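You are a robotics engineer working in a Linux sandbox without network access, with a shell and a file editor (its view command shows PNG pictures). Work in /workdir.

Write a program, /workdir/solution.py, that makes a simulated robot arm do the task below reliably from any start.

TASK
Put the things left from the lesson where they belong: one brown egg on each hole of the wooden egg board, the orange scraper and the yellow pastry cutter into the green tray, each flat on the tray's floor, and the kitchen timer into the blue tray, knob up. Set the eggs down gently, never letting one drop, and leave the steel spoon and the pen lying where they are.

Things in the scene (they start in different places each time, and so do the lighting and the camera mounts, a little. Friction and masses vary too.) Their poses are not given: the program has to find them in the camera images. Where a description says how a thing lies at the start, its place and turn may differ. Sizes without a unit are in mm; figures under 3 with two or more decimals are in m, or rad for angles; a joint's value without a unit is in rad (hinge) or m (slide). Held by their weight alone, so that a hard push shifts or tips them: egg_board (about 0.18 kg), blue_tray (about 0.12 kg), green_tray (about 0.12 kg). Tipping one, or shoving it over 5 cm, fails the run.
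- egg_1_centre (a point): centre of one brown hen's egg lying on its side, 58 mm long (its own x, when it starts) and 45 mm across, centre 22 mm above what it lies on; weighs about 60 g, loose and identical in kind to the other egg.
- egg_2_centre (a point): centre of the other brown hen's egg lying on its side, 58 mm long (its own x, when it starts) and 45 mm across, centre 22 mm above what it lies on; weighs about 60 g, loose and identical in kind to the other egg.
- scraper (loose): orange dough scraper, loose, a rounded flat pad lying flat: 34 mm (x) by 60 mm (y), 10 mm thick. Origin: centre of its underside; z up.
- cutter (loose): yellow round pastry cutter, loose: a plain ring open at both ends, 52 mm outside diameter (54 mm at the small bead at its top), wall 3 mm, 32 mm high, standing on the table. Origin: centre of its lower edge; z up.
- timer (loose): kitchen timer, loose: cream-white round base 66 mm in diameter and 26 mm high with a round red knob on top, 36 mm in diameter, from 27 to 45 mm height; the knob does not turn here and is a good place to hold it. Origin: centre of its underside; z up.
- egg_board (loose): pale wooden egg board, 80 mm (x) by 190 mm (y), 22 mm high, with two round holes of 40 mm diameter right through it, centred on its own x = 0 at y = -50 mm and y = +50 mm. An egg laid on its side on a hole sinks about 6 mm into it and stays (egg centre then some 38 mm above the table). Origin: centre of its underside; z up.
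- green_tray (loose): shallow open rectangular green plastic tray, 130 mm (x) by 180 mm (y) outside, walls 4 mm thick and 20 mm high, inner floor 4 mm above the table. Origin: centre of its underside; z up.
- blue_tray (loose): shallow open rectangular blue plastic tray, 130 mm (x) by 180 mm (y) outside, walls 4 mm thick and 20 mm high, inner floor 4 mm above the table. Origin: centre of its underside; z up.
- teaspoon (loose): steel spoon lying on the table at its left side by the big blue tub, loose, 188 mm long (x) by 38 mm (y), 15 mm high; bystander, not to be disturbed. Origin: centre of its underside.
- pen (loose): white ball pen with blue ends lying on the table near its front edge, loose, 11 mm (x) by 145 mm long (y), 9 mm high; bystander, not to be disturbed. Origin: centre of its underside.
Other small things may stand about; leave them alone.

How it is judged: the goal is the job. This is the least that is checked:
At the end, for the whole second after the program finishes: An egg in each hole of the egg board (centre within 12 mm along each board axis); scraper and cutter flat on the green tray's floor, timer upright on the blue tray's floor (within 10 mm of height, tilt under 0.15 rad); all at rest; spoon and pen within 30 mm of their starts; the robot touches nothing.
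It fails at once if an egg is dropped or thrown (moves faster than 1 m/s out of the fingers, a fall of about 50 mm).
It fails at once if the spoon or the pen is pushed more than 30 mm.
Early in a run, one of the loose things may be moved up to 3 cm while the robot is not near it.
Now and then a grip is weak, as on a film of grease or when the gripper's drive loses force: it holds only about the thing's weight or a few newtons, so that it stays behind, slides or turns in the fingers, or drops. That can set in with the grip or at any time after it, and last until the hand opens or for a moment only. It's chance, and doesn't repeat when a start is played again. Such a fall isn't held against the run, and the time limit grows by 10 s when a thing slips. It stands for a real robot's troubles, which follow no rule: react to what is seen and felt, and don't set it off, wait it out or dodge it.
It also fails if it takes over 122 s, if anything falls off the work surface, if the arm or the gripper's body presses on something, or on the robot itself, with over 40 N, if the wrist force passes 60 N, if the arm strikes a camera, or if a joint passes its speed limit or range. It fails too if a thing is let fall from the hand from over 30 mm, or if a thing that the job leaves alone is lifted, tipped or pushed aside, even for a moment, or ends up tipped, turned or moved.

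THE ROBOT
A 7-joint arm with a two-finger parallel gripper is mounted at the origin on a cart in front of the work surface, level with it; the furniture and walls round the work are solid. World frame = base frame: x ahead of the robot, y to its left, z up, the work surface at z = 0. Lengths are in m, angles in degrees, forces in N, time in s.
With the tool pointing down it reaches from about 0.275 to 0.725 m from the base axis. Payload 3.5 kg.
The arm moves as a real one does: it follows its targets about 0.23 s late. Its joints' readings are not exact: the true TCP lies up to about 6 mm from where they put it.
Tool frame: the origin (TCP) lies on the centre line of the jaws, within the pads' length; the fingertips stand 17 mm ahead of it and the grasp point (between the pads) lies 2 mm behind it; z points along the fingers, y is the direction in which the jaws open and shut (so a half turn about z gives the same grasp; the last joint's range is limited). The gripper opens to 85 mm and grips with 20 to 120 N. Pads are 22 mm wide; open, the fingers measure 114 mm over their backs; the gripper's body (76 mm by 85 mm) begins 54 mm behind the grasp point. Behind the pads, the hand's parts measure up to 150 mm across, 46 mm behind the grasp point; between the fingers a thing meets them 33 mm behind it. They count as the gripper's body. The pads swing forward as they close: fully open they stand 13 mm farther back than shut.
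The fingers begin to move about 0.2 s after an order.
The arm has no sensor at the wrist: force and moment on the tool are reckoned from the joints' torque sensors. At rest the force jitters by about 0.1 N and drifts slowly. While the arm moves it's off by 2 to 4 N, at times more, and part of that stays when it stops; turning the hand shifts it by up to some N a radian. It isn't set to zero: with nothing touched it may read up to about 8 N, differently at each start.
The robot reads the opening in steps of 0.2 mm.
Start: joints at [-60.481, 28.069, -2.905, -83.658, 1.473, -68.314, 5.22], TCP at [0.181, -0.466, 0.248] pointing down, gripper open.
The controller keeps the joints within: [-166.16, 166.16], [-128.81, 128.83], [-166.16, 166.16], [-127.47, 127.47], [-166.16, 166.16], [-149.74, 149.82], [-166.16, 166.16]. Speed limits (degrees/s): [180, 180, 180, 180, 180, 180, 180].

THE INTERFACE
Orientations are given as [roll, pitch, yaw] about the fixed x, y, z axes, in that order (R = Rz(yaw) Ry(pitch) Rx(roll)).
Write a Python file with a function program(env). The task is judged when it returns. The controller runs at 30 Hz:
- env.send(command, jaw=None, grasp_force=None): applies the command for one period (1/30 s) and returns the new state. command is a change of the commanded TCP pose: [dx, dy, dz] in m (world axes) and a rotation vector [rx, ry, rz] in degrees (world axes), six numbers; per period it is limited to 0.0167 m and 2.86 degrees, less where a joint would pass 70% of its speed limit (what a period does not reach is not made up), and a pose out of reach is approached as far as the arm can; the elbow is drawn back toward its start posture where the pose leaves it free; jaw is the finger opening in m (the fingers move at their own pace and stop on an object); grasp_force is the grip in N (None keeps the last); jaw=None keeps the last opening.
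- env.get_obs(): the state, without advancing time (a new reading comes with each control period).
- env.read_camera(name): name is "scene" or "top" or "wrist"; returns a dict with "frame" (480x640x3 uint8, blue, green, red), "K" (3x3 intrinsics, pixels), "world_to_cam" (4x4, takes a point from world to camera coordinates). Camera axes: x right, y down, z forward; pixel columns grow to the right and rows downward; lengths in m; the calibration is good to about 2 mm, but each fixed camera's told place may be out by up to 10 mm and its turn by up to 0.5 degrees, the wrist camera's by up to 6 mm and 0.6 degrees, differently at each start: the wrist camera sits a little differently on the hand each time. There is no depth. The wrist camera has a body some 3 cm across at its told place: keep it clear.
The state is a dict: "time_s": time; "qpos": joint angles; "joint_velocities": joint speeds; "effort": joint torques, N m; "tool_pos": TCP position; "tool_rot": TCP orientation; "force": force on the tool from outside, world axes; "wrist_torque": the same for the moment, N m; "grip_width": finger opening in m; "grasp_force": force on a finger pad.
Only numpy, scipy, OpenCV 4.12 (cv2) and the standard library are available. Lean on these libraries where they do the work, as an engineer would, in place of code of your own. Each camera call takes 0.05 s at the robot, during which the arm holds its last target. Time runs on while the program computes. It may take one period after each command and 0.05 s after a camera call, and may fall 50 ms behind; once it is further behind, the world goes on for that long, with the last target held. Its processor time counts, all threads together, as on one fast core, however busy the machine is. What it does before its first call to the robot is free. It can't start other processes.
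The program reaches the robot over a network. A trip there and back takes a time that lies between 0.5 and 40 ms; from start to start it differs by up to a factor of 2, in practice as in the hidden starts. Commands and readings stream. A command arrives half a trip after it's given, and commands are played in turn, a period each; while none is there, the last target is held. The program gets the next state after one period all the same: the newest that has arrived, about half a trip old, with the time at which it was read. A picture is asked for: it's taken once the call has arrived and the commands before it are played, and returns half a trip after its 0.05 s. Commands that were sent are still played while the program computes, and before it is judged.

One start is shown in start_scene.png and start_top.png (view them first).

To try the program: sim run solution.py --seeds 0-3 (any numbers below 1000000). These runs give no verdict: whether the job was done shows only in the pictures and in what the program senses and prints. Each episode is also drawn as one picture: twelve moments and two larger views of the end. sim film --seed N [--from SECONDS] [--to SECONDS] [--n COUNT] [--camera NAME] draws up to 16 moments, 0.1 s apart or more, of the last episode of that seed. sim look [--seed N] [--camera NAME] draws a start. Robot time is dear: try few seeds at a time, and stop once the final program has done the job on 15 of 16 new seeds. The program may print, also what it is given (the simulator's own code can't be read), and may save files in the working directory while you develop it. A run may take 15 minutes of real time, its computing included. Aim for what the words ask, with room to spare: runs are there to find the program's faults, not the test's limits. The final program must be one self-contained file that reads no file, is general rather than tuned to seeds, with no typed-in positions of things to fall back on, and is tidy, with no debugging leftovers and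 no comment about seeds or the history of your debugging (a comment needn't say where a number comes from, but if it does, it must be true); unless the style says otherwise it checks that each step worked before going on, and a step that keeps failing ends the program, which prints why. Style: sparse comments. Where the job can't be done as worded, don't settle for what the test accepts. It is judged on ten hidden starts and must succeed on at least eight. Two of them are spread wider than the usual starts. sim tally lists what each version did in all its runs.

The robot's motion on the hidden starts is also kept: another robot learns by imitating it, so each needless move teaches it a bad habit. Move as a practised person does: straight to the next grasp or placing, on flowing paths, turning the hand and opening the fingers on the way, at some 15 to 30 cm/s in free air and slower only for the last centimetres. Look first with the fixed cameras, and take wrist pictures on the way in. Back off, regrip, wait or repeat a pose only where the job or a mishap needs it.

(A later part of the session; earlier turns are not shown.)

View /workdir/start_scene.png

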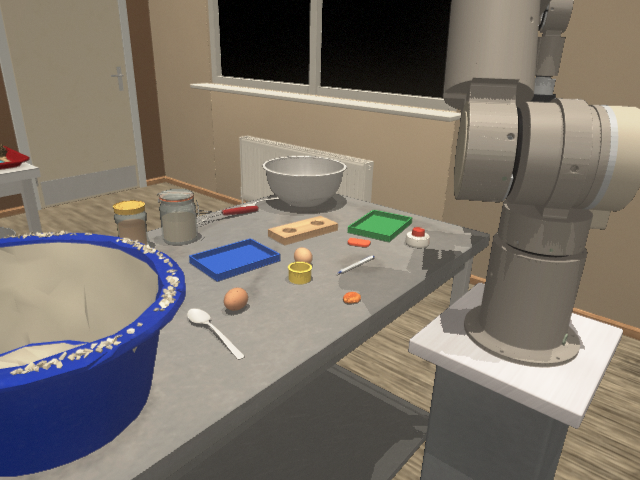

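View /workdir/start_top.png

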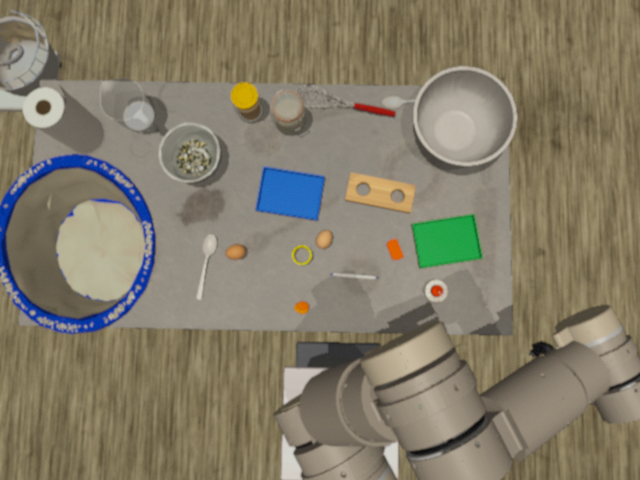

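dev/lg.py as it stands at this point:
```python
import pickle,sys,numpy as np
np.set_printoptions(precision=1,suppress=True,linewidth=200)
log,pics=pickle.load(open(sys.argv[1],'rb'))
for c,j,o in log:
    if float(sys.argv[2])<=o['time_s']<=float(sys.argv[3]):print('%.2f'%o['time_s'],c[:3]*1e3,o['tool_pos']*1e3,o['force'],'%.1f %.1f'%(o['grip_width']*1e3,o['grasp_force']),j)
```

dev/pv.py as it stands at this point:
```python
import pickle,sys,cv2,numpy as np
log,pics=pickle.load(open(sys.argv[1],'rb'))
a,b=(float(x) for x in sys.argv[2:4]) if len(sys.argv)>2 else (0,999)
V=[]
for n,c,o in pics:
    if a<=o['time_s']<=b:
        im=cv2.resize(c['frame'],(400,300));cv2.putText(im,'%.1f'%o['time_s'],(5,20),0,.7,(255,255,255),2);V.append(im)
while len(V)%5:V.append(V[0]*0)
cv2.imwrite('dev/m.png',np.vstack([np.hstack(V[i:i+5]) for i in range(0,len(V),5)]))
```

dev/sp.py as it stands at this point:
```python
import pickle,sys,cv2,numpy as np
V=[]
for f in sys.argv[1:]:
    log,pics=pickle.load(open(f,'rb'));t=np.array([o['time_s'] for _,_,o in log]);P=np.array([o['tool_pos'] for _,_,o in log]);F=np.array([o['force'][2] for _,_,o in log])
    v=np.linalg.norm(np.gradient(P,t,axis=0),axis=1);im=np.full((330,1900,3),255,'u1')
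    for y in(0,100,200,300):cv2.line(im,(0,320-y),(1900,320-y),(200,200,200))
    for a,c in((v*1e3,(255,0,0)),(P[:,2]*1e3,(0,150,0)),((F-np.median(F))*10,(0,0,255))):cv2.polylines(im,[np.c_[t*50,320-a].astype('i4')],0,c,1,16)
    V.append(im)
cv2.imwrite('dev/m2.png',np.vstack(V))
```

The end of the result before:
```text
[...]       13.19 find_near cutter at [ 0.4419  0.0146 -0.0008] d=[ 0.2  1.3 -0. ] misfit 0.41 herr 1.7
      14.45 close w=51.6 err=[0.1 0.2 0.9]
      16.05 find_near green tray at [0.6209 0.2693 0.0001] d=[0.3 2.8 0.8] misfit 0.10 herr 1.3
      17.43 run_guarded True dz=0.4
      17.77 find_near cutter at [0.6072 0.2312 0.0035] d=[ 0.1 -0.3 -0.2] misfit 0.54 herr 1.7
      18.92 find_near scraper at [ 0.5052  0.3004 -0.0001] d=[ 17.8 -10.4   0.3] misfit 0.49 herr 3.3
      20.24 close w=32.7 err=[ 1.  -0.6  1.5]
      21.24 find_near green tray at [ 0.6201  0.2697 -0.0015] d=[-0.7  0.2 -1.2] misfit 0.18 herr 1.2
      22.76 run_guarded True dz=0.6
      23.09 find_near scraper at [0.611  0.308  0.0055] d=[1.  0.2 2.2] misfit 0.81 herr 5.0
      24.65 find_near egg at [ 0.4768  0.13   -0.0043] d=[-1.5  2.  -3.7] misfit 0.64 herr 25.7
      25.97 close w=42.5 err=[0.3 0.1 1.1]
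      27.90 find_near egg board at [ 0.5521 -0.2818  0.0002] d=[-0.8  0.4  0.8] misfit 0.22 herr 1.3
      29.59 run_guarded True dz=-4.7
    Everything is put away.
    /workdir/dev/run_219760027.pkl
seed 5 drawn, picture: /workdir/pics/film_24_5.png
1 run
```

```bash
cd /workdir; python3 dev/lg.py dev/run_219760027.pkl 4.6 6.2 | awk 'NR%2==0'; echo; python3 dev/lg.py dev/run_219707364.pkl 17.3 19.7 | awk 'NR%3==0'; echo; python3 dev/lg.py dev/run_219707364.pkl 24.3 25.1 | awk 'NR%2==0'; python3 dev/pv.py dev/run_219707364.pkl 15 33; python3 dev/sp.py dev/run_219700835.pkl dev/run_219707364.pkl dev/run_219760027.pkl
```

View /workdir/dev/m.png

```text
4.65 [ 0.   0.  -0.9] [ 556.7 -331.9   67.2] [-0.6 -7.6  0. ] 41.7 20.4 0
4.72 [ 0.   0.  -0.9] [ 557.5 -332.1   63.8] [-0.3 -7.8 -0.6] 41.7 20.4 0
4.78 [ 0.   0.  -0.9] [ 558.1 -332.    61.1] [-0.  -8.  -0.6] 41.7 20.4 0
4.85 [ 0.   0.  -0.9] [ 558.8 -331.7   58.9] [-0.8 -7.6 -0.8] 41.7 20.4 0
4.92 [ 0.   0.  -0.9] [ 559.4 -331.3   57. ] [-1.6 -7.7 -0.9] 41.7 20.4 0
4.98 [ 0.   0.  -0.9] [ 559.9 -331.1   55.2] [-1.6 -7.4 -0.4] 41.7 20.4 0
5.05 [ 0.   0.  -0.8] [ 559.9 -331.4   53.5] [-1.3 -6.2 -0. ] 41.7 20.4 0
5.12 [ 0.   0.  -0.4] [ 559.8 -331.9   51.9] [-1.1 -6.2 -0. ] 41.7 20.4 0
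5.18 [ 0.   0.  -0.2] [ 559.8 -332.3   50.2] [-1.1 -6.5  0.3] 41.7 20.4 0
5.25 [ 0.   0.  -0.2] [ 559.8 -332.4   48.7] [-0.9 -6.6  0.7] 41.7 20.4 0
5.32 [ 0.   0.  -0.2] [ 559.8 -332.5   47.4] [-0.6 -6.9 -0. ] 41.7 20.4 0
5.38 [ 0.   0.  -0.2] [ 559.8 -332.6   46.6] [-0.2 -6.8 -0.3] 41.7 20.4 0
5.45 [ 0.   0.  -0.2] [ 559.9 -332.4   45.9] [ 0.2 -7.2 -0.7] 41.7 20.4 0
5.52 [ 0.   0.  -0.2] [ 560.  -332.4   45.4] [ 0.2 -7.7 -0.6] 41.7 20.4 0
5.58 [ 0.   0.  -0.2] [ 559.9 -332.3   44.9] [ 0.4 -7.9 -0.8] 41.7 20.4 0
5.65 [ 0.   0.  -0.2] [ 559.9 -332.3   44.4] [ 0.2 -8.3 -1. ] 41.7 20.4 0
5.72 [ 0.   0.  -0.2] [ 559.8 -332.2   43.9] [ 0.6 -8.3 -0. ] 41.7 20.4 0
5.78 [ 0.   0.  -0.2] [ 559.8 -332.2   43.5] [ 0.4 -8.   1.9] 41.7 20.5 0
5.85 [0. 0. 3.] [ 559.8 -332.2   43.2] [ 0.1 -7.8  4.3] 41.7 20.6 0
5.92 [0. 0. 0.] [ 559.8 -332.2   43. ] [-0.4 -6.9  6.9] 41.7 20.8 0.055499999999999994
5.98 [0. 0. 0.] [ 559.8 -332.2   42.9] [ 0.1 -7.   6.6] 41.7 20.7 0.055499999999999994
6.05 [0. 0. 0.] [ 559.8 -332.2   42.9] [ 0.6 -7.3  6.1] 41.7 20.7 0.055499999999999994
6.12 [0. 0. 0.] [ 559.6 -332.    42.7] [ 0.3 -8.2  0.2] 45.3 0.0 0.055499999999999994
6.18 [0. 0. 0.] [ 558.9 -331.6   42.2] [-0.4 -8.2 -0.6] 54.4 0.0 0.055499999999999994

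17.39 [0.  0.  1.3] [ 407.9 -137.    26.1] [ 1.8  3.  15. ] 41.8 19.9 0
17.49 [0.  0.  4.2] [ 408.  -136.8   25.8] [4.  2.  3.1] 42.3 8.4 0
17.59 [1.  0.3 4.8] [ 406.9 -136.5   26.8] [3.6 1.6 2.5] 42.7 4.3 0
17.69 [1.9 0.5 0.6] [ 405.7 -136.3   33.1] [3.2 1.5 1.4] 41.5 20.3 0
17.79 [ 0.7  0.2 -1.9] [ 408.4 -136.6   45.2] [2.5 3.6 1.8] 41.5 20.3 0
17.89 [ 0.   0.  -1.1] [ 413.8 -136.    53.6] [3.2 2.2 1.5] 41.5 20.3 0
17.99 [ 0.   0.  -0.7] [ 417.2 -134.9   54.3] [2.8 2.8 0.9] 41.5 20.3 0
18.09 [ 0.   0.  -0.7] [ 417.  -134.2   51.5] [4.  3.  2.1] 41.5 20.3 0
18.19 [ 0.   0.  -0.7] [ 416.5 -134.1   48.5] [5.2 3.2 2.8] 41.5 20.3 0
18.29 [ 0.   0.  -0.7] [ 417.1 -134.1   46.1] [4.8 3.  3. ] 41.5 20.3 0
18.39 [ 0.   0.  -0.7] [ 417.4 -134.1   44. ] [4.6 2.7 3.3] 41.5 20.3 0
18.49 [ 0.   0.  -0.7] [ 417.5 -134.1   41.8] [4.4 2.6 3.1] 41.5 20.3 0
18.59 [ 0.   0.  -0.7] [ 417.6 -134.1   39.5] [4.7 2.3 3.9] 41.5 20.3 0
18.69 [ 0.   0.  -0.8] [ 417.7 -134.1   37.3] [4.8 2.3 3.7] 41.5 20.3 0
18.79 [ 0.   0.  -0.6] [ 417.7 -134.1   35.1] [5.2 1.6 4.3] 41.5 20.3 0
18.89 [ 0.   0.  -0.2] [ 417.7 -134.1   32.8] [4.9 1.3 4.6] 41.5 20.3 0
18.99 [ 0.   0.  -0.2] [ 417.7 -134.1   30.8] [5.3 2.3 3.3] 41.5 20.3 0
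19.09 [ 0.   0.  -0.2] [ 417.7 -134.1   29.4] [4.5 1.9 3.1] 41.5 20.3 0
19.19 [ 0.   0.  -0.2] [ 417.8 -134.2   28.5] [4.8 2.  3.1] 41.5 20.3 0
19.29 [ 0.   0.  -0.2] [ 417.8 -134.2   27.7] [4.8 2.2 3.3] 41.5 20.3 0
19.39 [0.  0.  2.7] [ 417.8 -134.3   27.2] [ 3.8  3.  10. ] 41.5 20.8 0
19.49 [0. 0. 0.] [ 417.9 -134.5   27. ] [ 2.7  4.7 18.6] 41.5 21.4 0.055499999999999994
19.59 [0. 0. 0.] [ 418.2 -134.5   27.2] [3.2 3.3 9.6] 41.5 20.8 0.055499999999999994
19.69 [0. 0. 0.] [ 418.3 -134.3   27.4] [4.4 2.4 3.1] 49.8 0.0 0.055499999999999994

24.36 [ 0.   0.  -0.9] [657.  -68.8  63. ] [2.7 2.7 2.3] 41.2 20.3 0
24.43 [ 0.   0.  -0.9] [657.7 -69.   60.6] [2.7 2.3 2.3] 41.2 20.3 0
24.49 [ 0.   0.  -0.9] [657.8 -69.1  58.4] [3.  1.9 2.7] 41.2 20.3 0
24.56 [ 0.   0.  -0.9] [657.7 -69.   56.3] [2.9 1.4 2.8] 41.2 20.3 0
24.62 [ 0.   0.  -0.9] [657.7 -68.9  54.3] [2.8 2.1 3.3] 41.2 20.3 0
24.69 [ 0.   0.  -0.6] [657.7 -69.   52.5] [2.1 2.4 5.8] 41.2 20.5 0
24.76 [0. 0. 0.] [657.9 -69.6  51.2] [1.7 2.1 9.2] 41.2 20.6 0
24.82 [0. 0. 0.] [658.  -70.   49.8] [2.6 1.4 9.3] 41.2 20.4 0
24.89 [0. 0. 0.] [657.7 -69.7  49.5] [1.5 1.9 7.5] 41.2 20.3 0.055499999999999994
24.96 [0. 0. 0.] [657.4 -68.8  49.4] [2.9 2.  2.7] 41.2 20.3 0.055499999999999994
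25.02 [0. 0. 0.] [656.8 -68.2  49.7] [2.4 2.  2.1] 41.2 20.3 0.055499999999999994
25.09 [0. 0. 0.] [657.2 -68.3  51. ] [2.3 1.5 2.2] 41.2 20.3 0.055499999999999994
```

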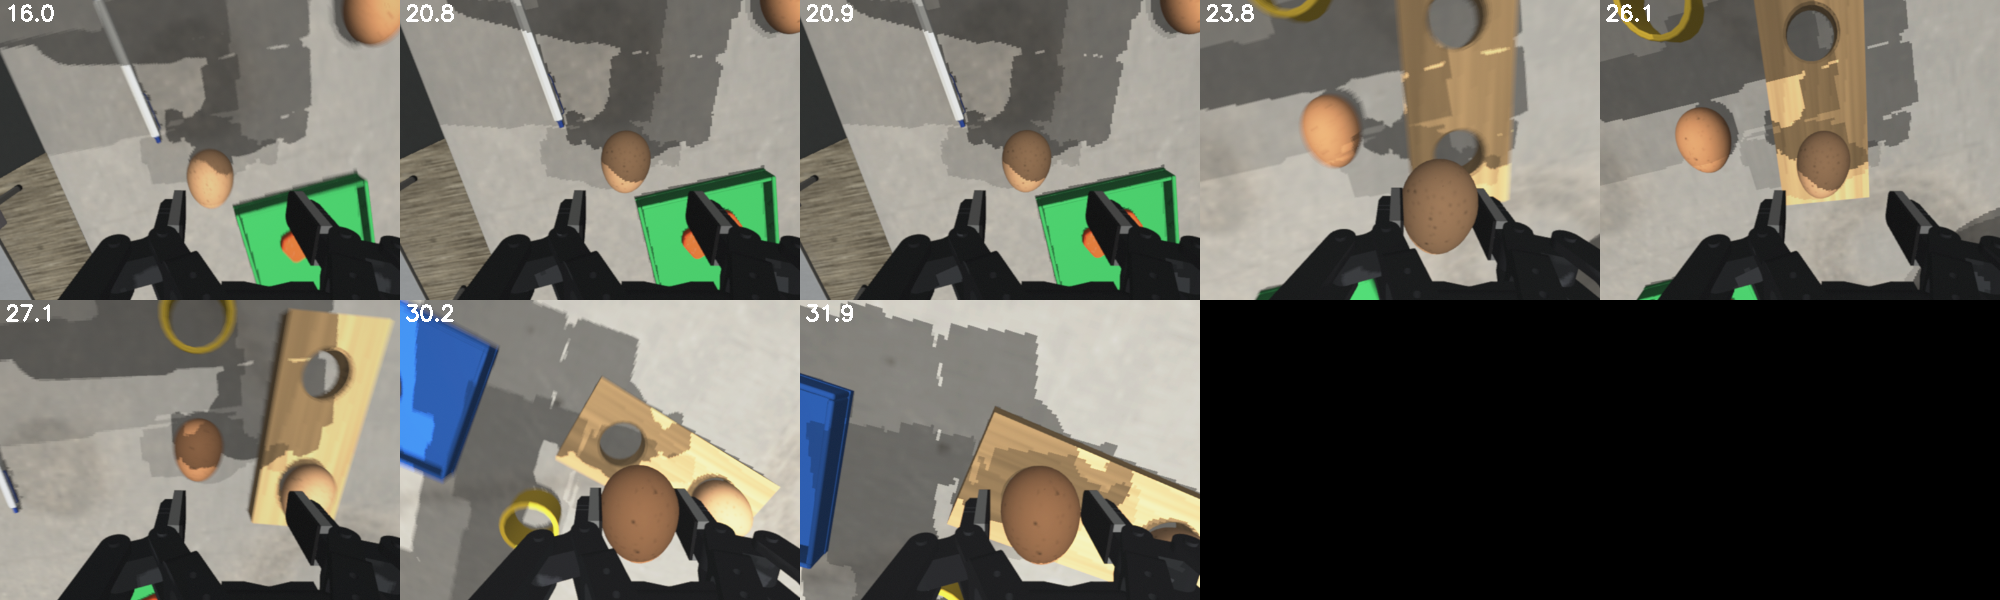

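```bash
cd /workdir; awk 'length>120{print "LONG",NR}' solution.py; sed -n '1,36p;/^# ---.* motion/,$p' solution.py
```

```text
LONG 679
LONG 818
"""Tidy up after the lesson: eggs onto the board, scraper and cutter into the green tray, timer into the blue.

The top camera finds everything, the wrist camera refines each pose on the way in, and placings end on touch.
Poses are (x, y, z, yaw) in m and rad, in the frame that the joint readings give.
"""
import itertools
from dataclasses import dataclass

import cv2
import numpy as np
from scipy.ndimage import map_coordinates
from scipy.optimize import least_squares, minimize
from scipy.signal.windows import tukey
from scipy.spatial.transform import Rotation

cv2.setNumThreads(1)

DT = 1 / 30
SPEED, CLIMB_SPEED, CREEP_SPEED, TURN_SPEED = 0.28, 0.18, 0.006, 1.25
START_TARGET = (0.181, -0.466, 0.248)  # of the controller; the arm rests a little off it
MIN_REACH, MAX_REACH = 0.275, 0.725
EXTRA_REACH, HAND_LENGTH = 0.085, 0.42
MAX_WRIST_TURN = np.radians(130)
LOOK_HEIGHT = 0.115
JAW_MARGIN = 0.017
GRIP_FORCE = 20
TALL_HEIGHT = 0.11
MAX_TRIES = 4


class Mishap(Exception):
    """A step did not work."""


# ---------------------------------------------------------------- shapes

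# ---------------------------------------------------------------- motion

class Arm:
    """Streams the sum of overlapping smooth strokes, so that paths flow and can be corrected under way."""

    def __init__(self, env):
        self.env = env
        self.state = env.get_obs()
        self.target = np.r_[START_TARGET, np.radians(self.state["tool_rot"][2])]
        self.resync()
        self.attitude = self.attitude_at(self.target)
        self.steps = np.zeros((0, 4))
        self.jaw = None
        self.forces = [self.state["force"][2]]

    @staticmethod
    def attitude_at(pose):
        """The hand's turn from pointing down: it leans outward where the arm alone would not reach."""
        lean = max(0, np.hypot(*pose[:2]) - MAX_REACH) / HAND_LENGTH
        return Rotation.from_rotvec(-lean * rot_z(azimuth(pose))[:, 1]) * Rotation.from_euler("z", pose[3])

    @property
    def goal(self):
        return self.target + self.steps.sum(0)

    @property
    def time_left(self):
        return len(self.steps) * DT

    def stroke(self, change, duration, delay=0, ramp=0.45):
        first, count = max(0, round(delay / DT)), max(1, round(duration / DT))
        profile = tukey(count + 2, min(1, 2 * ramp / (count * DT)))[1:-1]
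        self.steps = np.pad(self.steps, ((0, max(0, first + count - len(self.steps))), (0, 0)))
        self.steps[first:first + count] += np.outer(profile / profile.sum(), change)
        return (first + count) * DT

    def glide(self, xy, yaw, delay=0):
        """Adds a level stroke and returns the time until it ends."""
        xy = np.asarray(xy[:2]) * min(1, (MAX_REACH + EXTRA_REACH) / np.hypot(*xy[:2]))
        change = np.r_[xy - self.goal[:2], 0, yaw - self.goal[3]]
        cruise = max(np.hypot(*change[:2]) / SPEED, abs(change[3]) / TURN_SPEED)
        return self.stroke(change, cruise + min(0.45, 0.22 + cruise), delay)

    def climb(self, z, delay=0):
        rise = z - self.goal[2]
        return self.stroke([0, 0, rise, 0], abs(rise) / CLIMB_SPEED + 0.3, delay, 0.3)

    def time_to_height(self, z):
        heights = self.target[2] + np.r_[0, self.steps[:, 2].cumsum()]
        return np.argmax(heights >= min(z, heights.max())) * DT

    def brake(self):
        speed = self.steps[0] if len(self.steps) else np.zeros(4)
        self.steps = np.outer(np.linspace(1, 0, 7)[1:], speed)

    def stop_descent(self):
        """Takes back the lead that the target has over the lagging arm."""
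        lead = max(0, self.state["tool_pos"][2] - self.target[2]) + 0.0005
        count = int(lead // 0.015) + 1
        self.steps = np.tile([0, 0, lead / count, 0], (count, 1))
        self.run()

    def pushed(self):
        """Recent rise of the upward force on the tool."""
        return self.forces[-1] - np.median(self.forces[-14:])

    def contact_lasts(self, check):
        before = np.median(self.forces[-20:])
        self.run(0.15, check)
        return min(self.forces[-2:]) > before + 4

    def tick(self):
        step = self.steps[0] if len(self.steps) else np.zeros(4)
        self.steps = self.steps[1:]
        self.target = self.target + step
        before, self.attitude = self.attitude, self.attitude_at(self.target)
        turn = (self.attitude * before.inv()).as_rotvec(degrees=True)
        self.state = self.env.send(np.r_[step[:3], turn], self.jaw, GRIP_FORCE)
        self.forces.append(self.state["force"][2])

    def resync(self):
        """At rest: takes up any part of the commands that the controller left out."""
        if np.linalg.norm(self.state["tool_pos"] - self.target[:3]) > 0.005:
            self.target[:3] = self.state["tool_pos"]

    def run(self, duration=None, check=None):
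        for _ in range(round((self.time_left if duration is None else duration) / DT)):
            self.tick()
            if check:
                check()

    def run_guarded(self, force, below, check=None, settle=0):
        """Plays the strokes out; stops and returns True on touching something with the TCP under a height."""
        for _ in range(len(self.steps) + round(settle / DT)):
            self.run(DT, check)
            if self.pushed() > (force if self.state["tool_pos"][2] < below else 8):
                self.stop_descent()
                return True
        return False


# ---------------------------------------------------------------- the job

class Job:
    def __init__(self, env):
        self.env = env
        self.camera = WristCamera(env)
        self.arm = Arm(env)
        self.homes = {kind: Thing(kind) for kind in SLOTS}
        self.items = [Thing(kind) for kind in (CUTTER, SCRAPER, TIMER, EGG, EGG)]
        self.top_errors = []
        self.table_heights = []
        self.low = self.tall = np.zeros((0, 3))

    # What is where.

    def located(self, *but):
        return [t for t in [*self.homes.values(), *self.items] if t.pose is not None and t not in but]

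    def top_shift(self):
        return np.r_[np.median([(0, 0), *self.top_errors], axis=0), 0, 0]

    def table_height(self, place):
        """The table's height as the joint readings have it around a place."""
        weights = [1 / (error ** 2 + (0.008 * apart(at, place)) ** 2) for at, _, error in self.table_heights]
        return np.average([0] + [z for _, z, _ in self.table_heights], weights=[1 / 0.004 ** 2] + weights)

    def support(self, places):
        """Height above the table of what a thing would lie on, at one place or at many."""
        xy = np.asarray(places)[..., :2]
        height = np.zeros(xy.shape[:-1])
        for kind, home in self.homes.items():
            local = np.abs((xy - home.pose[:2]) @ rot_z(home.pose[3])[:2, :2])
            *slot, floor = SLOTS[kind][-1]
            if kind is BOARD:
                floor = np.where(np.linalg.norm(local - slot, axis=-1) < 0.01, floor, kind.size[2])
            height += floor * np.all(local < np.array(kind.size[:2]) / 2, axis=-1)
        return height

    def survey(self):
        """Looks with the top camera for whatever has no known place."""
        view = View(self.env.read_camera("top"))
        missing = [t for t in [*self.homes.values(), *self.items] if t.pose is None]
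        for kind, group in itertools.groupby(missing, key=lambda t: t.kind):
            poses = [sighting.pose + self.top_shift() for sighting in view.find_all(kind)]
            taken = [] if kind in SLOTS else self.located(*self.homes.values())
            fresh = [pose for pose in poses if all(apart(pose, t.pose) > 0.033 for t in taken)]
            for thing, pose in zip(group, fresh):
                thing.pose, thing.refined = pose, False
                self.low = self.low[np.linalg.norm(self.low[:, :2] - pose[:2], axis=1) > 0.04]
        return view

    def refine(self, thing, view, radius=0.065):
        """Updates a pose from a wrist picture; False if the thing isn't seen there."""
        def lies_on(pose):
            return 0 if thing.kind in SLOTS else self.support(pose)

        def level(places):
            return self.table_height(thing.pose) + lies_on(places)

        guess = np.r_[thing.pose[:2], level(thing.pose), thing.pose[3]]
        others = [] if thing.kind in SLOTS else [t.pose for t in self.located(thing, *self.homes.values())]
        sighting = view.find_near(thing.kind, guess, radius, others)
        if sighting is None and thing.kind is EGG:
            sighting = view.find_egg_by_edges(guess, min(radius, 0.08), level, others)
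        if sighting is None:
            return False
        pose = sighting.pose
        if not thing.failures and abs(pose[2] - lies_on(pose)) < 0.01:
            self.table_heights.append((pose[:2].copy(), pose[2] - lies_on(pose), sighting.height_error))
        sight = pose[:3] + [0, 0, thing.kind.shape[:, 2].mean()] - view.centre
        pose[:3] += sight * (level(pose) - pose[2]) / sight[2]
        if not thing.refined:
            self.learn_top_error(pose[:2] - thing.pose[:2])
        thing.pose, thing.refined = pose, True
        return True

    def refine_home(self, item, view):
        hand_only = view.hidden.copy()
        for thing in self.items:
            if thing is item or thing.slot is not None:
                view.paint(view.hidden, thing.body(), 5)
        seen = self.refine(self.homes[HOME[item.kind]], view)
        view.hidden = hand_only
        return seen

    def learn_top_error(self, error):
        before = self.top_shift()
        self.top_errors.append(before[:2] + error)
        change = self.top_shift() - before
        self.low, self.tall = self.low + change[:3], self.tall + change[:3]
        for thing in self.located():
            if not thing.refined:
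                thing.pose = thing.pose + change

    # Planning.

    def slot_place(self, item, slot):
        home = self.homes[HOME[item.kind]]
        local = np.array(SLOTS[home.kind][slot], float)
        if home.kind is not BOARD:
            place = posed(local, home.pose)
            outward = np.sign(place @ rot_z(home.pose[3])[:, 1])
            local[1] -= outward * np.clip(np.hypot(*place[:2]) - (MAX_REACH - 0.08), 0, 0.012)
        return posed(local, home.pose)

    def free_slots(self, item):
        home = HOME[item.kind]
        return sorted(set(range(len(SLOTS[home]))) - {t.slot for t in self.items if HOME[t.kind] is home})

    def next_moves(self):
        """The (item, slot) pairs still to do, in the order that makes the shortest path."""
        todo = [t for t in self.items if t.slot is None and t.pose is not None]
        places = {(t, slot): self.slot_place(t, slot) for t in todo for slot in self.free_slots(t)}

        def in_the_way(a, b):
            return any(apart(a.pose, places[b, slot]) < 0.08 for slot in self.free_slots(b)) \
                or not b.kind.round and self.finger_room(a.outline(), b.kind.grip_width, b.pose, b.pose[3]) < 0.006

        blocks = {pair for pair in itertools.permutations(todo, 2) if in_the_way(*pair)}

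        def length(moves):
            stops = [self.arm.goal] + [p for move in moves for p in (move[0].pose, places[move])]
            blocked = sum((late[0], early[0]) in blocks for early, late in itertools.combinations(moves, 2))
            return sum(map(apart, stops, stops[1:])) + blocked

        choices = (moves for moves in itertools.product(*[[m for m in places if m[0] is t] for t in todo])
                   if len({(HOME[t.kind], slot) for t, slot in moves}) == len(moves))
        return min((order for moves in choices for order in itertools.permutations(moves)), key=length)

    @staticmethod
    def finger_room(points, width, place, yaw):
        local = np.abs((points - place[:3]) @ rot_z(yaw))
        return box_distance(local, [0, (width + JAW_MARGIN) / 2 + 0.007], [0.011, 0.007])

    def obstacles(self, *but):
        return np.vstack([self.low] + [t.outline() for t in self.located(*but)])

    def choose_grip(self, item, place, grips, watch, then=None):
        """The (yaw, width) with least turning that keeps the hand clear and what it must watch in view."""
        low = self.obstacles(item, self.homes[BOARD]) if self.support(place) > 0.01 else self.obstacles(item)
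        low, tall = (p[np.linalg.norm(p[:, :2] - place[:2], axis=1) < 0.15] for p in (low, self.tall))

        def cost(grip):
            yaw, width = grip
            local = (tall - place[:3]) @ rot_z(yaw)
            hand_room = min(box_distance(local, [0, 0], [0.02, 0.075]), box_distance(local, [0.08, 0.024], 0.015))
            onward = 0 if then is None or then.kind.round else wrap(then.pose[3] - yaw, np.pi)
            finger_room = self.finger_room(low, width, place, yaw)
            behind = (place[:3] - watch.pose[:3]) @ rot_z(yaw)[:, 0]
            return ((yaw - self.arm.goal[3]) ** 2 + onward ** 2 + 0.25 * (yaw - azimuth(place)) ** 2
                    + 7 * (width > item.kind.grip_width) + 200 * max(0, behind - 0.025) + 300 * max(0, 0.025 - hand_room)
                    + 300 * max(0, 0.01 - finger_room) + 2000 * max(0, 0.003 - finger_room))

        grips = [(azimuth(place) + wrap(yaw - azimuth(place)), width) for yaw, width in grips]
        return min((grip for grip in grips if abs(grip[0] - azimuth(place)) < MAX_WRIST_TURN), key=cost)

    def any_way_round(self, width):
        return [(self.arm.goal[3] + turn, width) for turn in np.radians(np.arange(0, 360, 10))]

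    def grasp(self, item):
        kind = item.kind
        if kind.round:
            return self.choose_grip(item, item.pose, self.any_way_round(kind.grip_width), item)
        widths = 2 * [kind.grip_width, kind.size[0] - 0.002]
        return self.choose_grip(item, item.pose, zip(item.pose[3] + np.arange(4) * np.pi / 2, widths), item)

    def resting_place(self, item, origin, destination):
        """The nearest clear spot on the way to set a thing down, or None if the destination is about as near."""
        obstacles = self.obstacles(item)[:, :2]
        spots = [origin] + [spot for spot in np.linspace(origin, destination, 25)[1:]
                            if np.linalg.norm(obstacles - spot[:2], axis=1).min() > 0.055 and not self.support(spot)]
        ahead = self.arm.target + self.arm.steps[:3].sum(0)
        spot = min(spots, key=lambda spot: apart(spot, ahead))
        if apart(destination, ahead) < apart(spot, ahead) + 0.06:
            return None
        return np.r_[spot[:2], self.table_height(spot) + self.support(spot)]

    def skyline(self, start, end, *but):
        """Height of the highest thing along a straight path."""
        path = np.linspace(start[:2], end[:2], 30)
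        return max([0.025] + [t.pose[2] + t.kind.size[2] for t in self.located(*but)
                              if np.linalg.norm(t.outline()[:, None, :2] - path, axis=2).min() < 0.075])

    # Steps.

    def travel(self, place, yaw, height, hang, *but):
        """Plans an arc to above a place, with what is lowest hanging that far under the TCP.

        Returns the time until the hand is over the place.
        """
        arm = self.arm
        start = arm.target
        cruise = max(height, self.skyline(start, place, *but) + hang + 0.02)
        if cruise < arm.goal[2]:
            arrival = arm.glide(place, yaw)
            fall = arm.goal[2] - cruise
            return max(arrival, arm.stroke([0, 0, -fall, 0], max(arrival, fall / CLIMB_SPEED + 0.4)) - 0.2)
        arm.climb(cruise)
        nearby = start[:2] + (place[:2] - start[:2]) * min(1, 0.02 / max(apart(place, start), 1e-6))
        return arm.glide(place, yaw, arm.time_to_height(self.skyline(start, nearby, *but) + hang) - 0.1)

    def pick(self, item):
        """Grips the item and returns where its underside is relative to the hand."""
        arm, kind = self.arm, item.kind
        yaw, item.width = self.grasp(item)
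        if apart(item.pose, arm.goal) > 0.02 or abs(yaw - arm.goal[3]) > 0.2 or not item.failures:
            hang = tip_lead(item.width)
            arrival = self.travel(item.pose, yaw, LOOK_HEIGHT, hang)
            arm.climb(max(LOOK_HEIGHT - 0.035, self.skyline(item.pose, item.pose) + hang + 0.015), arrival - 0.25)
            arm.run(arrival / 2)
            arm.jaw = item.width + JAW_MARGIN
            arm.run(arrival / 2)
        for _ in range(6):
            before = item.pose
            if not self.refine(item, self.camera.look()[0]):
                raise Mishap("it is not where it was seen")
            yaw += 0 if kind.round else wrap(item.pose[3] - before[3], np.pi)
            if self.finger_room(self.obstacles(item), item.width, item.pose, yaw) < 0:
                yaw, item.width = self.grasp(item)
            arm.jaw = item.width + JAW_MARGIN
            aligned = arm.glide(item.pose, yaw)
            if apart(item.pose, before) < (0.004 if item.failures else 0.04):
                break
            arm.run(aligned)
        else:
            raise Mishap("it does not lie still")

        z = item.pose[2] + kind.tip_height + tip_lead(item.width)
        down = arm.climb(z + 0.008, aligned - 0.35)
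        arm.stroke([0, 0, -0.008, 0], 0.45, down - 0.25)
        if arm.run_guarded(5, z + 0.01):
            arm.stroke([0, 0, 0.004, 0], 0.15)
            if arm.state["tool_pos"][2] > z + 0.008:
                raise Mishap("the fingers met something on the way down")
        self.close(item)
        offset = (item.pose[:3] - arm.state["tool_pos"]) @ rot_z(yaw)
        return offset * [1, 0, 1]

    def close(self, item):
        arm = self.arm
        arm.jaw = 0
        widths = []
        for _ in range(round(1.2 / DT)):
            arm.tick()
            widths.append(arm.state["grip_width"])
            if len(widths) > 9 and np.ptp(widths[-3:]) < 0.0005:
                break
        arm.resync()
        if abs(widths[-1] - item.width) > 0.006:
            raise Mishap(f"the fingers closed to {widths[-1] * 1000:.0f} mm")

    def place(self, item, slot, held, then):
        arm, home = self.arm, self.homes[HOME[item.kind]]
        origin, destination = item.pose[:3], self.slot_place(item, slot)
        weak_readings = 0

        def follow(hand):
            item.pose = np.r_[posed(held, hand), hand[3] + np.pi / 2 * (item.width > item.kind.grip_width)]

        def check_grip():
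            nonlocal weak_readings
            if arm.state["grip_width"] < item.width - 0.007:
                raise Mishap("it slipped out of the fingers")
            if arm.state["grasp_force"] > 0.5:
                follow(np.r_[arm.state["tool_pos"], np.radians(arm.state["tool_rot"][2])])
            weak_readings += arm.state["grasp_force"] < GRIP_FORCE / 2

        yaw, _ = self.choose_grip(item, destination, self.any_way_round(item.width), home, then)
        arrival = self.travel(destination - rot_z(yaw) @ held, yaw, 0.055 - held[2], -held[2], item)
        arm.climb(0.038 - held[2], arrival - 0.25)
        for _ in range(round((arrival - 0.05) / DT)):
            arm.run(DT, check_grip)
            spot = self.resting_place(item, origin, destination) if weak_readings == 3 else None
            if spot is not None:
                arm.brake()
                self.set_down(item, spot - rot_z(arm.goal[3]) @ held, True, check_grip)
                raise Mishap("the grip went weak")

        for _ in range(3):
            view, hand = self.camera.look()
            follow(hand)
            if self.refine_home(item, view):
                break
            arm.climb(arm.target[2] + 0.04)
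            arm.run(arm.time_left + 0.2, check_grip)
        else:
            arm.run(self.travel(origin, yaw, 0.055 - held[2], -held[2], item), check_grip)
            self.set_down(item, origin - rot_z(yaw) @ held, weak_readings > 0, check_grip)
            raise Mishap(f"the {home.kind.name} is not where it was seen")
        as_expected = self.set_down(item, self.slot_place(item, slot) - rot_z(yaw) @ held, weak_readings > 0, check_grip)
        if not (as_expected and self.settled_home(item, self.camera.look()[0])) and not self.look_from_above(item):
            raise Mishap(f"it did not come to rest in the {home.kind.name}")

    def set_down(self, item, hand, weak, check_grip):
        """Lowers the item until it is felt to touch and lets go; True if that was at the expected height.

        In a weak grip it may hang low, and slides back up without being felt.
        """
        arm = self.arm
        margin = 0.012 if weak else 0.005 if item.kind is EGG else 0
        overtravel = 0.0015 if weak else 0.0075
        aligned = arm.glide(hand, arm.goal[3])
        down = arm.climb(hand[2] + 0.013 + margin, aligned - 0.3)
        for _ in range(4):
            gap = arm.goal[2] - hand[2]
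            down = arm.stroke([0, 0, 0.0035 - gap, 0], 0.45 + max(0, gap - 0.013) / 0.018, down - 0.2, 0.2)
            arm.stroke([0, 0, -0.0035 - overtravel, 0], (0.0035 + overtravel) / CREEP_SPEED, down - 0.2, 0.15)
            touched = arm.run_guarded(3, hand[2] + 0.008 + margin, check_grip, 0.2)
            early = arm.state["tool_pos"][2] > hand[2] + 0.0045
            if not early or arm.contact_lasts(check_grip):
                break
            down = 0
        self.release(item)
        return touched and not early

    def release(self, item):
        self.arm.jaw = max(item.width + 0.012, self.arm.jaw)
        self.arm.run(0.35)

    def settled_home(self, item, view):
        """Marks the item as done if the picture shows it where it belongs."""
        home = self.homes[HOME[item.kind]]
        seen = item.kind is not EGG and self.refine(item, view, 0.03)
        slot = min(self.free_slots(item), key=lambda s: apart(self.slot_place(item, s), item.pose))
        if item.kind is EGG:
            place = self.slot_place(item, slot)
            hole = view.paint(np.zeros_like(view.hidden), ring(0.014, 0) + place) > view.hidden
            there = apart(place, item.pose) < 0.009 and view.coloured((0, 85, 0.15))[hole].sum() > 0.9 * hole.sum()
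        else:
            local = (item.outline() - home.pose[:3]) @ rot_z(home.pose[3])
            neighbours = [self.slot_place(item, s) for s in self.free_slots(item) if s != slot] \
                + [t.pose for t in self.located(item, *self.homes.values())]
            there = seen and np.all(np.abs(local[:, :2]) < np.array(home.kind.size[:2]) / 2 - 0.003) \
                and all(apart(item.pose, other) > 0.062 for other in neighbours)
        if there:
            item.slot = slot
        return there

    def look_from_above(self, item):
        """Lets go, rises and looks for the item where it was last known to be; True if it is where it belongs."""
        arm = self.arm
        gripping = arm.jaw == 0 and arm.state["grasp_force"] > 1
        arm.jaw = max(item.width + JAW_MARGIN, arm.state["grip_width"] + 0.01 * gripping)
        if arm.target[2] < arm.state["tool_pos"][2] - 0.003:
            arm.stop_descent()
        arm.brake()
        up = arm.climb(LOOK_HEIGHT, 0.3 * gripping)
        arm.glide(item.pose, arm.goal[3], up - 0.3)
        arm.run(arm.time_left + 0.15)
        view = self.camera.look()[0]
        self.refine_home(item, view)
        if self.refine(item, view, 0.15):
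            return self.settled_home(item, view)
        item.pose = None
        return False

    def search(self):
        """Surveys the table, swinging the arm out of the top camera's way while there is nothing to go on with."""
        def stuck():
            return any(t.pose is None for t in self.homes.values()) \
                or all(t.pose is None for t in self.items if t.slot is None)

        view = self.survey()
        for side in sorted(np.radians([-65, 25]), key=lambda a: abs(a - azimuth(self.arm.goal))):
            if stuck():
                self.arm.climb(0.22)
                self.arm.glide(0.45 * rot_z(side)[:2, 0], side, 0.3)
                self.arm.run(self.arm.time_left + 0.2)
                view = self.survey()
        if stuck():
            missing = [t.kind.name for t in [*self.homes.values(), *self.items] if t.pose is None]
            raise Mishap("not seen upright and within reach: " + ", ".join(missing))
        return view

    def run(self):
        self.low, self.tall = self.search().clutter(self.located())
        while any(t.slot is None for t in self.items):
            if any(t.pose is None for t in self.items):
                self.search()
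            (item, slot), *later = self.next_moves()
            try:
                self.place(item, slot, self.pick(item), later[0][0] if later else None)
            except Mishap as mishap:
                print(f"{item.kind.name}, {self.arm.state['time_s']:.1f} s: {mishap}")
                item.failures += 1
                if item.pose is not None:
                    self.look_from_above(item)
                if item.slot is None and item.failures >= MAX_TRIES:
                    raise Mishap(f"{MAX_TRIES} tries with the {item.kind.name} failed") from mishap

    def withdraw(self):
        self.arm.climb(max(LOOK_HEIGHT, self.arm.goal[2]))
        self.arm.run(self.arm.time_left + 0.2)


def program(env):
    job = Job(env)
    try:
        job.run()
        print("Everything is put away.")
    except Mishap as mishap:
        print(f"Stopping: {mishap}")
    job.withdraw()
```

```bash
cd /workdir; python3 - <<'E'
s=open('solution.py').read()
def R(a,b):
    global s
    assert a in s,a
    s=s.replace(a,b)
R("""behind - 0.025) + 300 * max(0, 0.025 - hand_room)
                    + 300 * max(0, 0.01 - finger_room) + 2000""","""behind - 0.025)
                    + 300 * max(0, 0.025 - hand_room) + 300 * max(0, 0.01 - finger_room)
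                    + 2000""")
R("""        as_expected = self.set_down(item, self.slot_place(item, slot) - rot_z""","""        destination = self.slot_place(item, slot)
        as_expected = self.set_down(item, destination - rot_z""")
R("if len(widths) > 9 and np.ptp","if widths[-1] < widths[0] - 0.003 and np.ptp")
R("        self.arm.jaw = max(item.width + 0.012, self.arm.jaw)","        self.arm.jaw = item.width + 0.012")
open('solution.py','w').write(s)
E
cat > dev/ends.py <<'E'
import sys,glob,os,cv2,numpy as np
V=[]
for s in range(int(sys.argv[1]),int(sys.argv[2])+1):
    f=max(glob.glob(f'pics/film_*_{s}.png'),key=os.path.getmtime);im=cv2.imread(f)
    v=np.hstack([cv2.resize(im[675:,:600],(400,300)),cv2.resize(im[770:970,760:1110],(525,300)),cv2.resize(im[520:620,960:1140],(540,300))]);cv2.putText(v,str(s),(5,25),0,.9,(255,255,255),2);V.append(v)
cv2.imwrite('dev/m.png',np.vstack(V))
E
sim run solution.py --seeds 100-103; sim run solution.py --seeds 104-107; python3 dev/ends.py 100 107
```

View /workdir/dev/m.png

```text
seed 100: ran (39.0 s, 0.17 s of it while the program computed)
  peaks (forces smoothed over 0.04 s; joint_speed as a share of its limit): {'wrist_N': 19.5, 'joint_speed': 0.48}
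  printed:
    Everything is put away.
seed 101: ran (38.07 s, 0.15 s of it while the program computed)
  peaks (forces smoothed over 0.04 s; joint_speed as a share of its limit): {'wrist_N': 29.0, 'joint_speed': 0.42}
  printed:
    scraper, 23.7 s: it slipped out of the fingers
    Everything is put away.
seed 102: ran (38.57 s, 0.13 s of it while the program computed)
  peaks (forces smoothed over 0.04 s; joint_speed as a share of its limit): {'wrist_N': 21.37, 'joint_speed': 0.34}
  printed:
    egg, 12.4 s: the grip went weak
    Everything is put away.
seed 103: ran (35.75 s, 0.18 s of it while the program computed)
  peaks (forces smoothed over 0.04 s; joint_speed as a share of its limit): {'wrist_N': 16.63, 'joint_speed': 0.42}
  printed:
    Everything is put away.
seed 100 drawn, picture: /workdir/pics/film_28_100.png
seed 101 drawn, picture: /workdir/pics/film_28_101.png
seed 102 drawn, picture: /workdir/pics/film_28_102.png
seed 103 drawn, picture: /workdir/pics/film_28_103.png
4 run
seed 104: ran (35.04 s, 0.14 s of it while the program computed)
  peaks (forces smoothed over 0.04 s; joint_speed as a share of its limit): {'wrist_N': 21.91, 'joint_speed': 0.36}
  printed:
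    Everything is put away.
seed 105: ran (34.34 s, 0.12 s of it while the program computed)
  peaks (forces smoothed over 0.04 s; joint_speed as a share of its limit): {'wrist_N': 20.25, 'joint_speed': 0.44}
  printed:
    Everything is put away.
seed 106: ran (35.56 s, 0.12 s of it while the program computed)
  peaks (forces smoothed over 0.04 s; joint_speed as a share of its limit): {'wrist_N': 21.66, 'joint_speed': 0.47}
  printed:
    Everything is put away.
seed 107: ran (36.78 s, 0.08 s of it while the program computed)
  peaks (forces smoothed over 0.04 s; joint_speed as a share of its limit): {'wrist_N': 17.08, 'joint_speed': 0.39}
  printed:
    Everything is put away.
seed 104 drawn, picture: /workdir/pics/film_32_104.png
seed 105 drawn, picture: /workdir/pics/film_32_105.png
seed 106 drawn, picture: /workdir/pics/film_32_106.png
seed 107 drawn, picture: /workdir/pics/film_32_107.png
4 run
```

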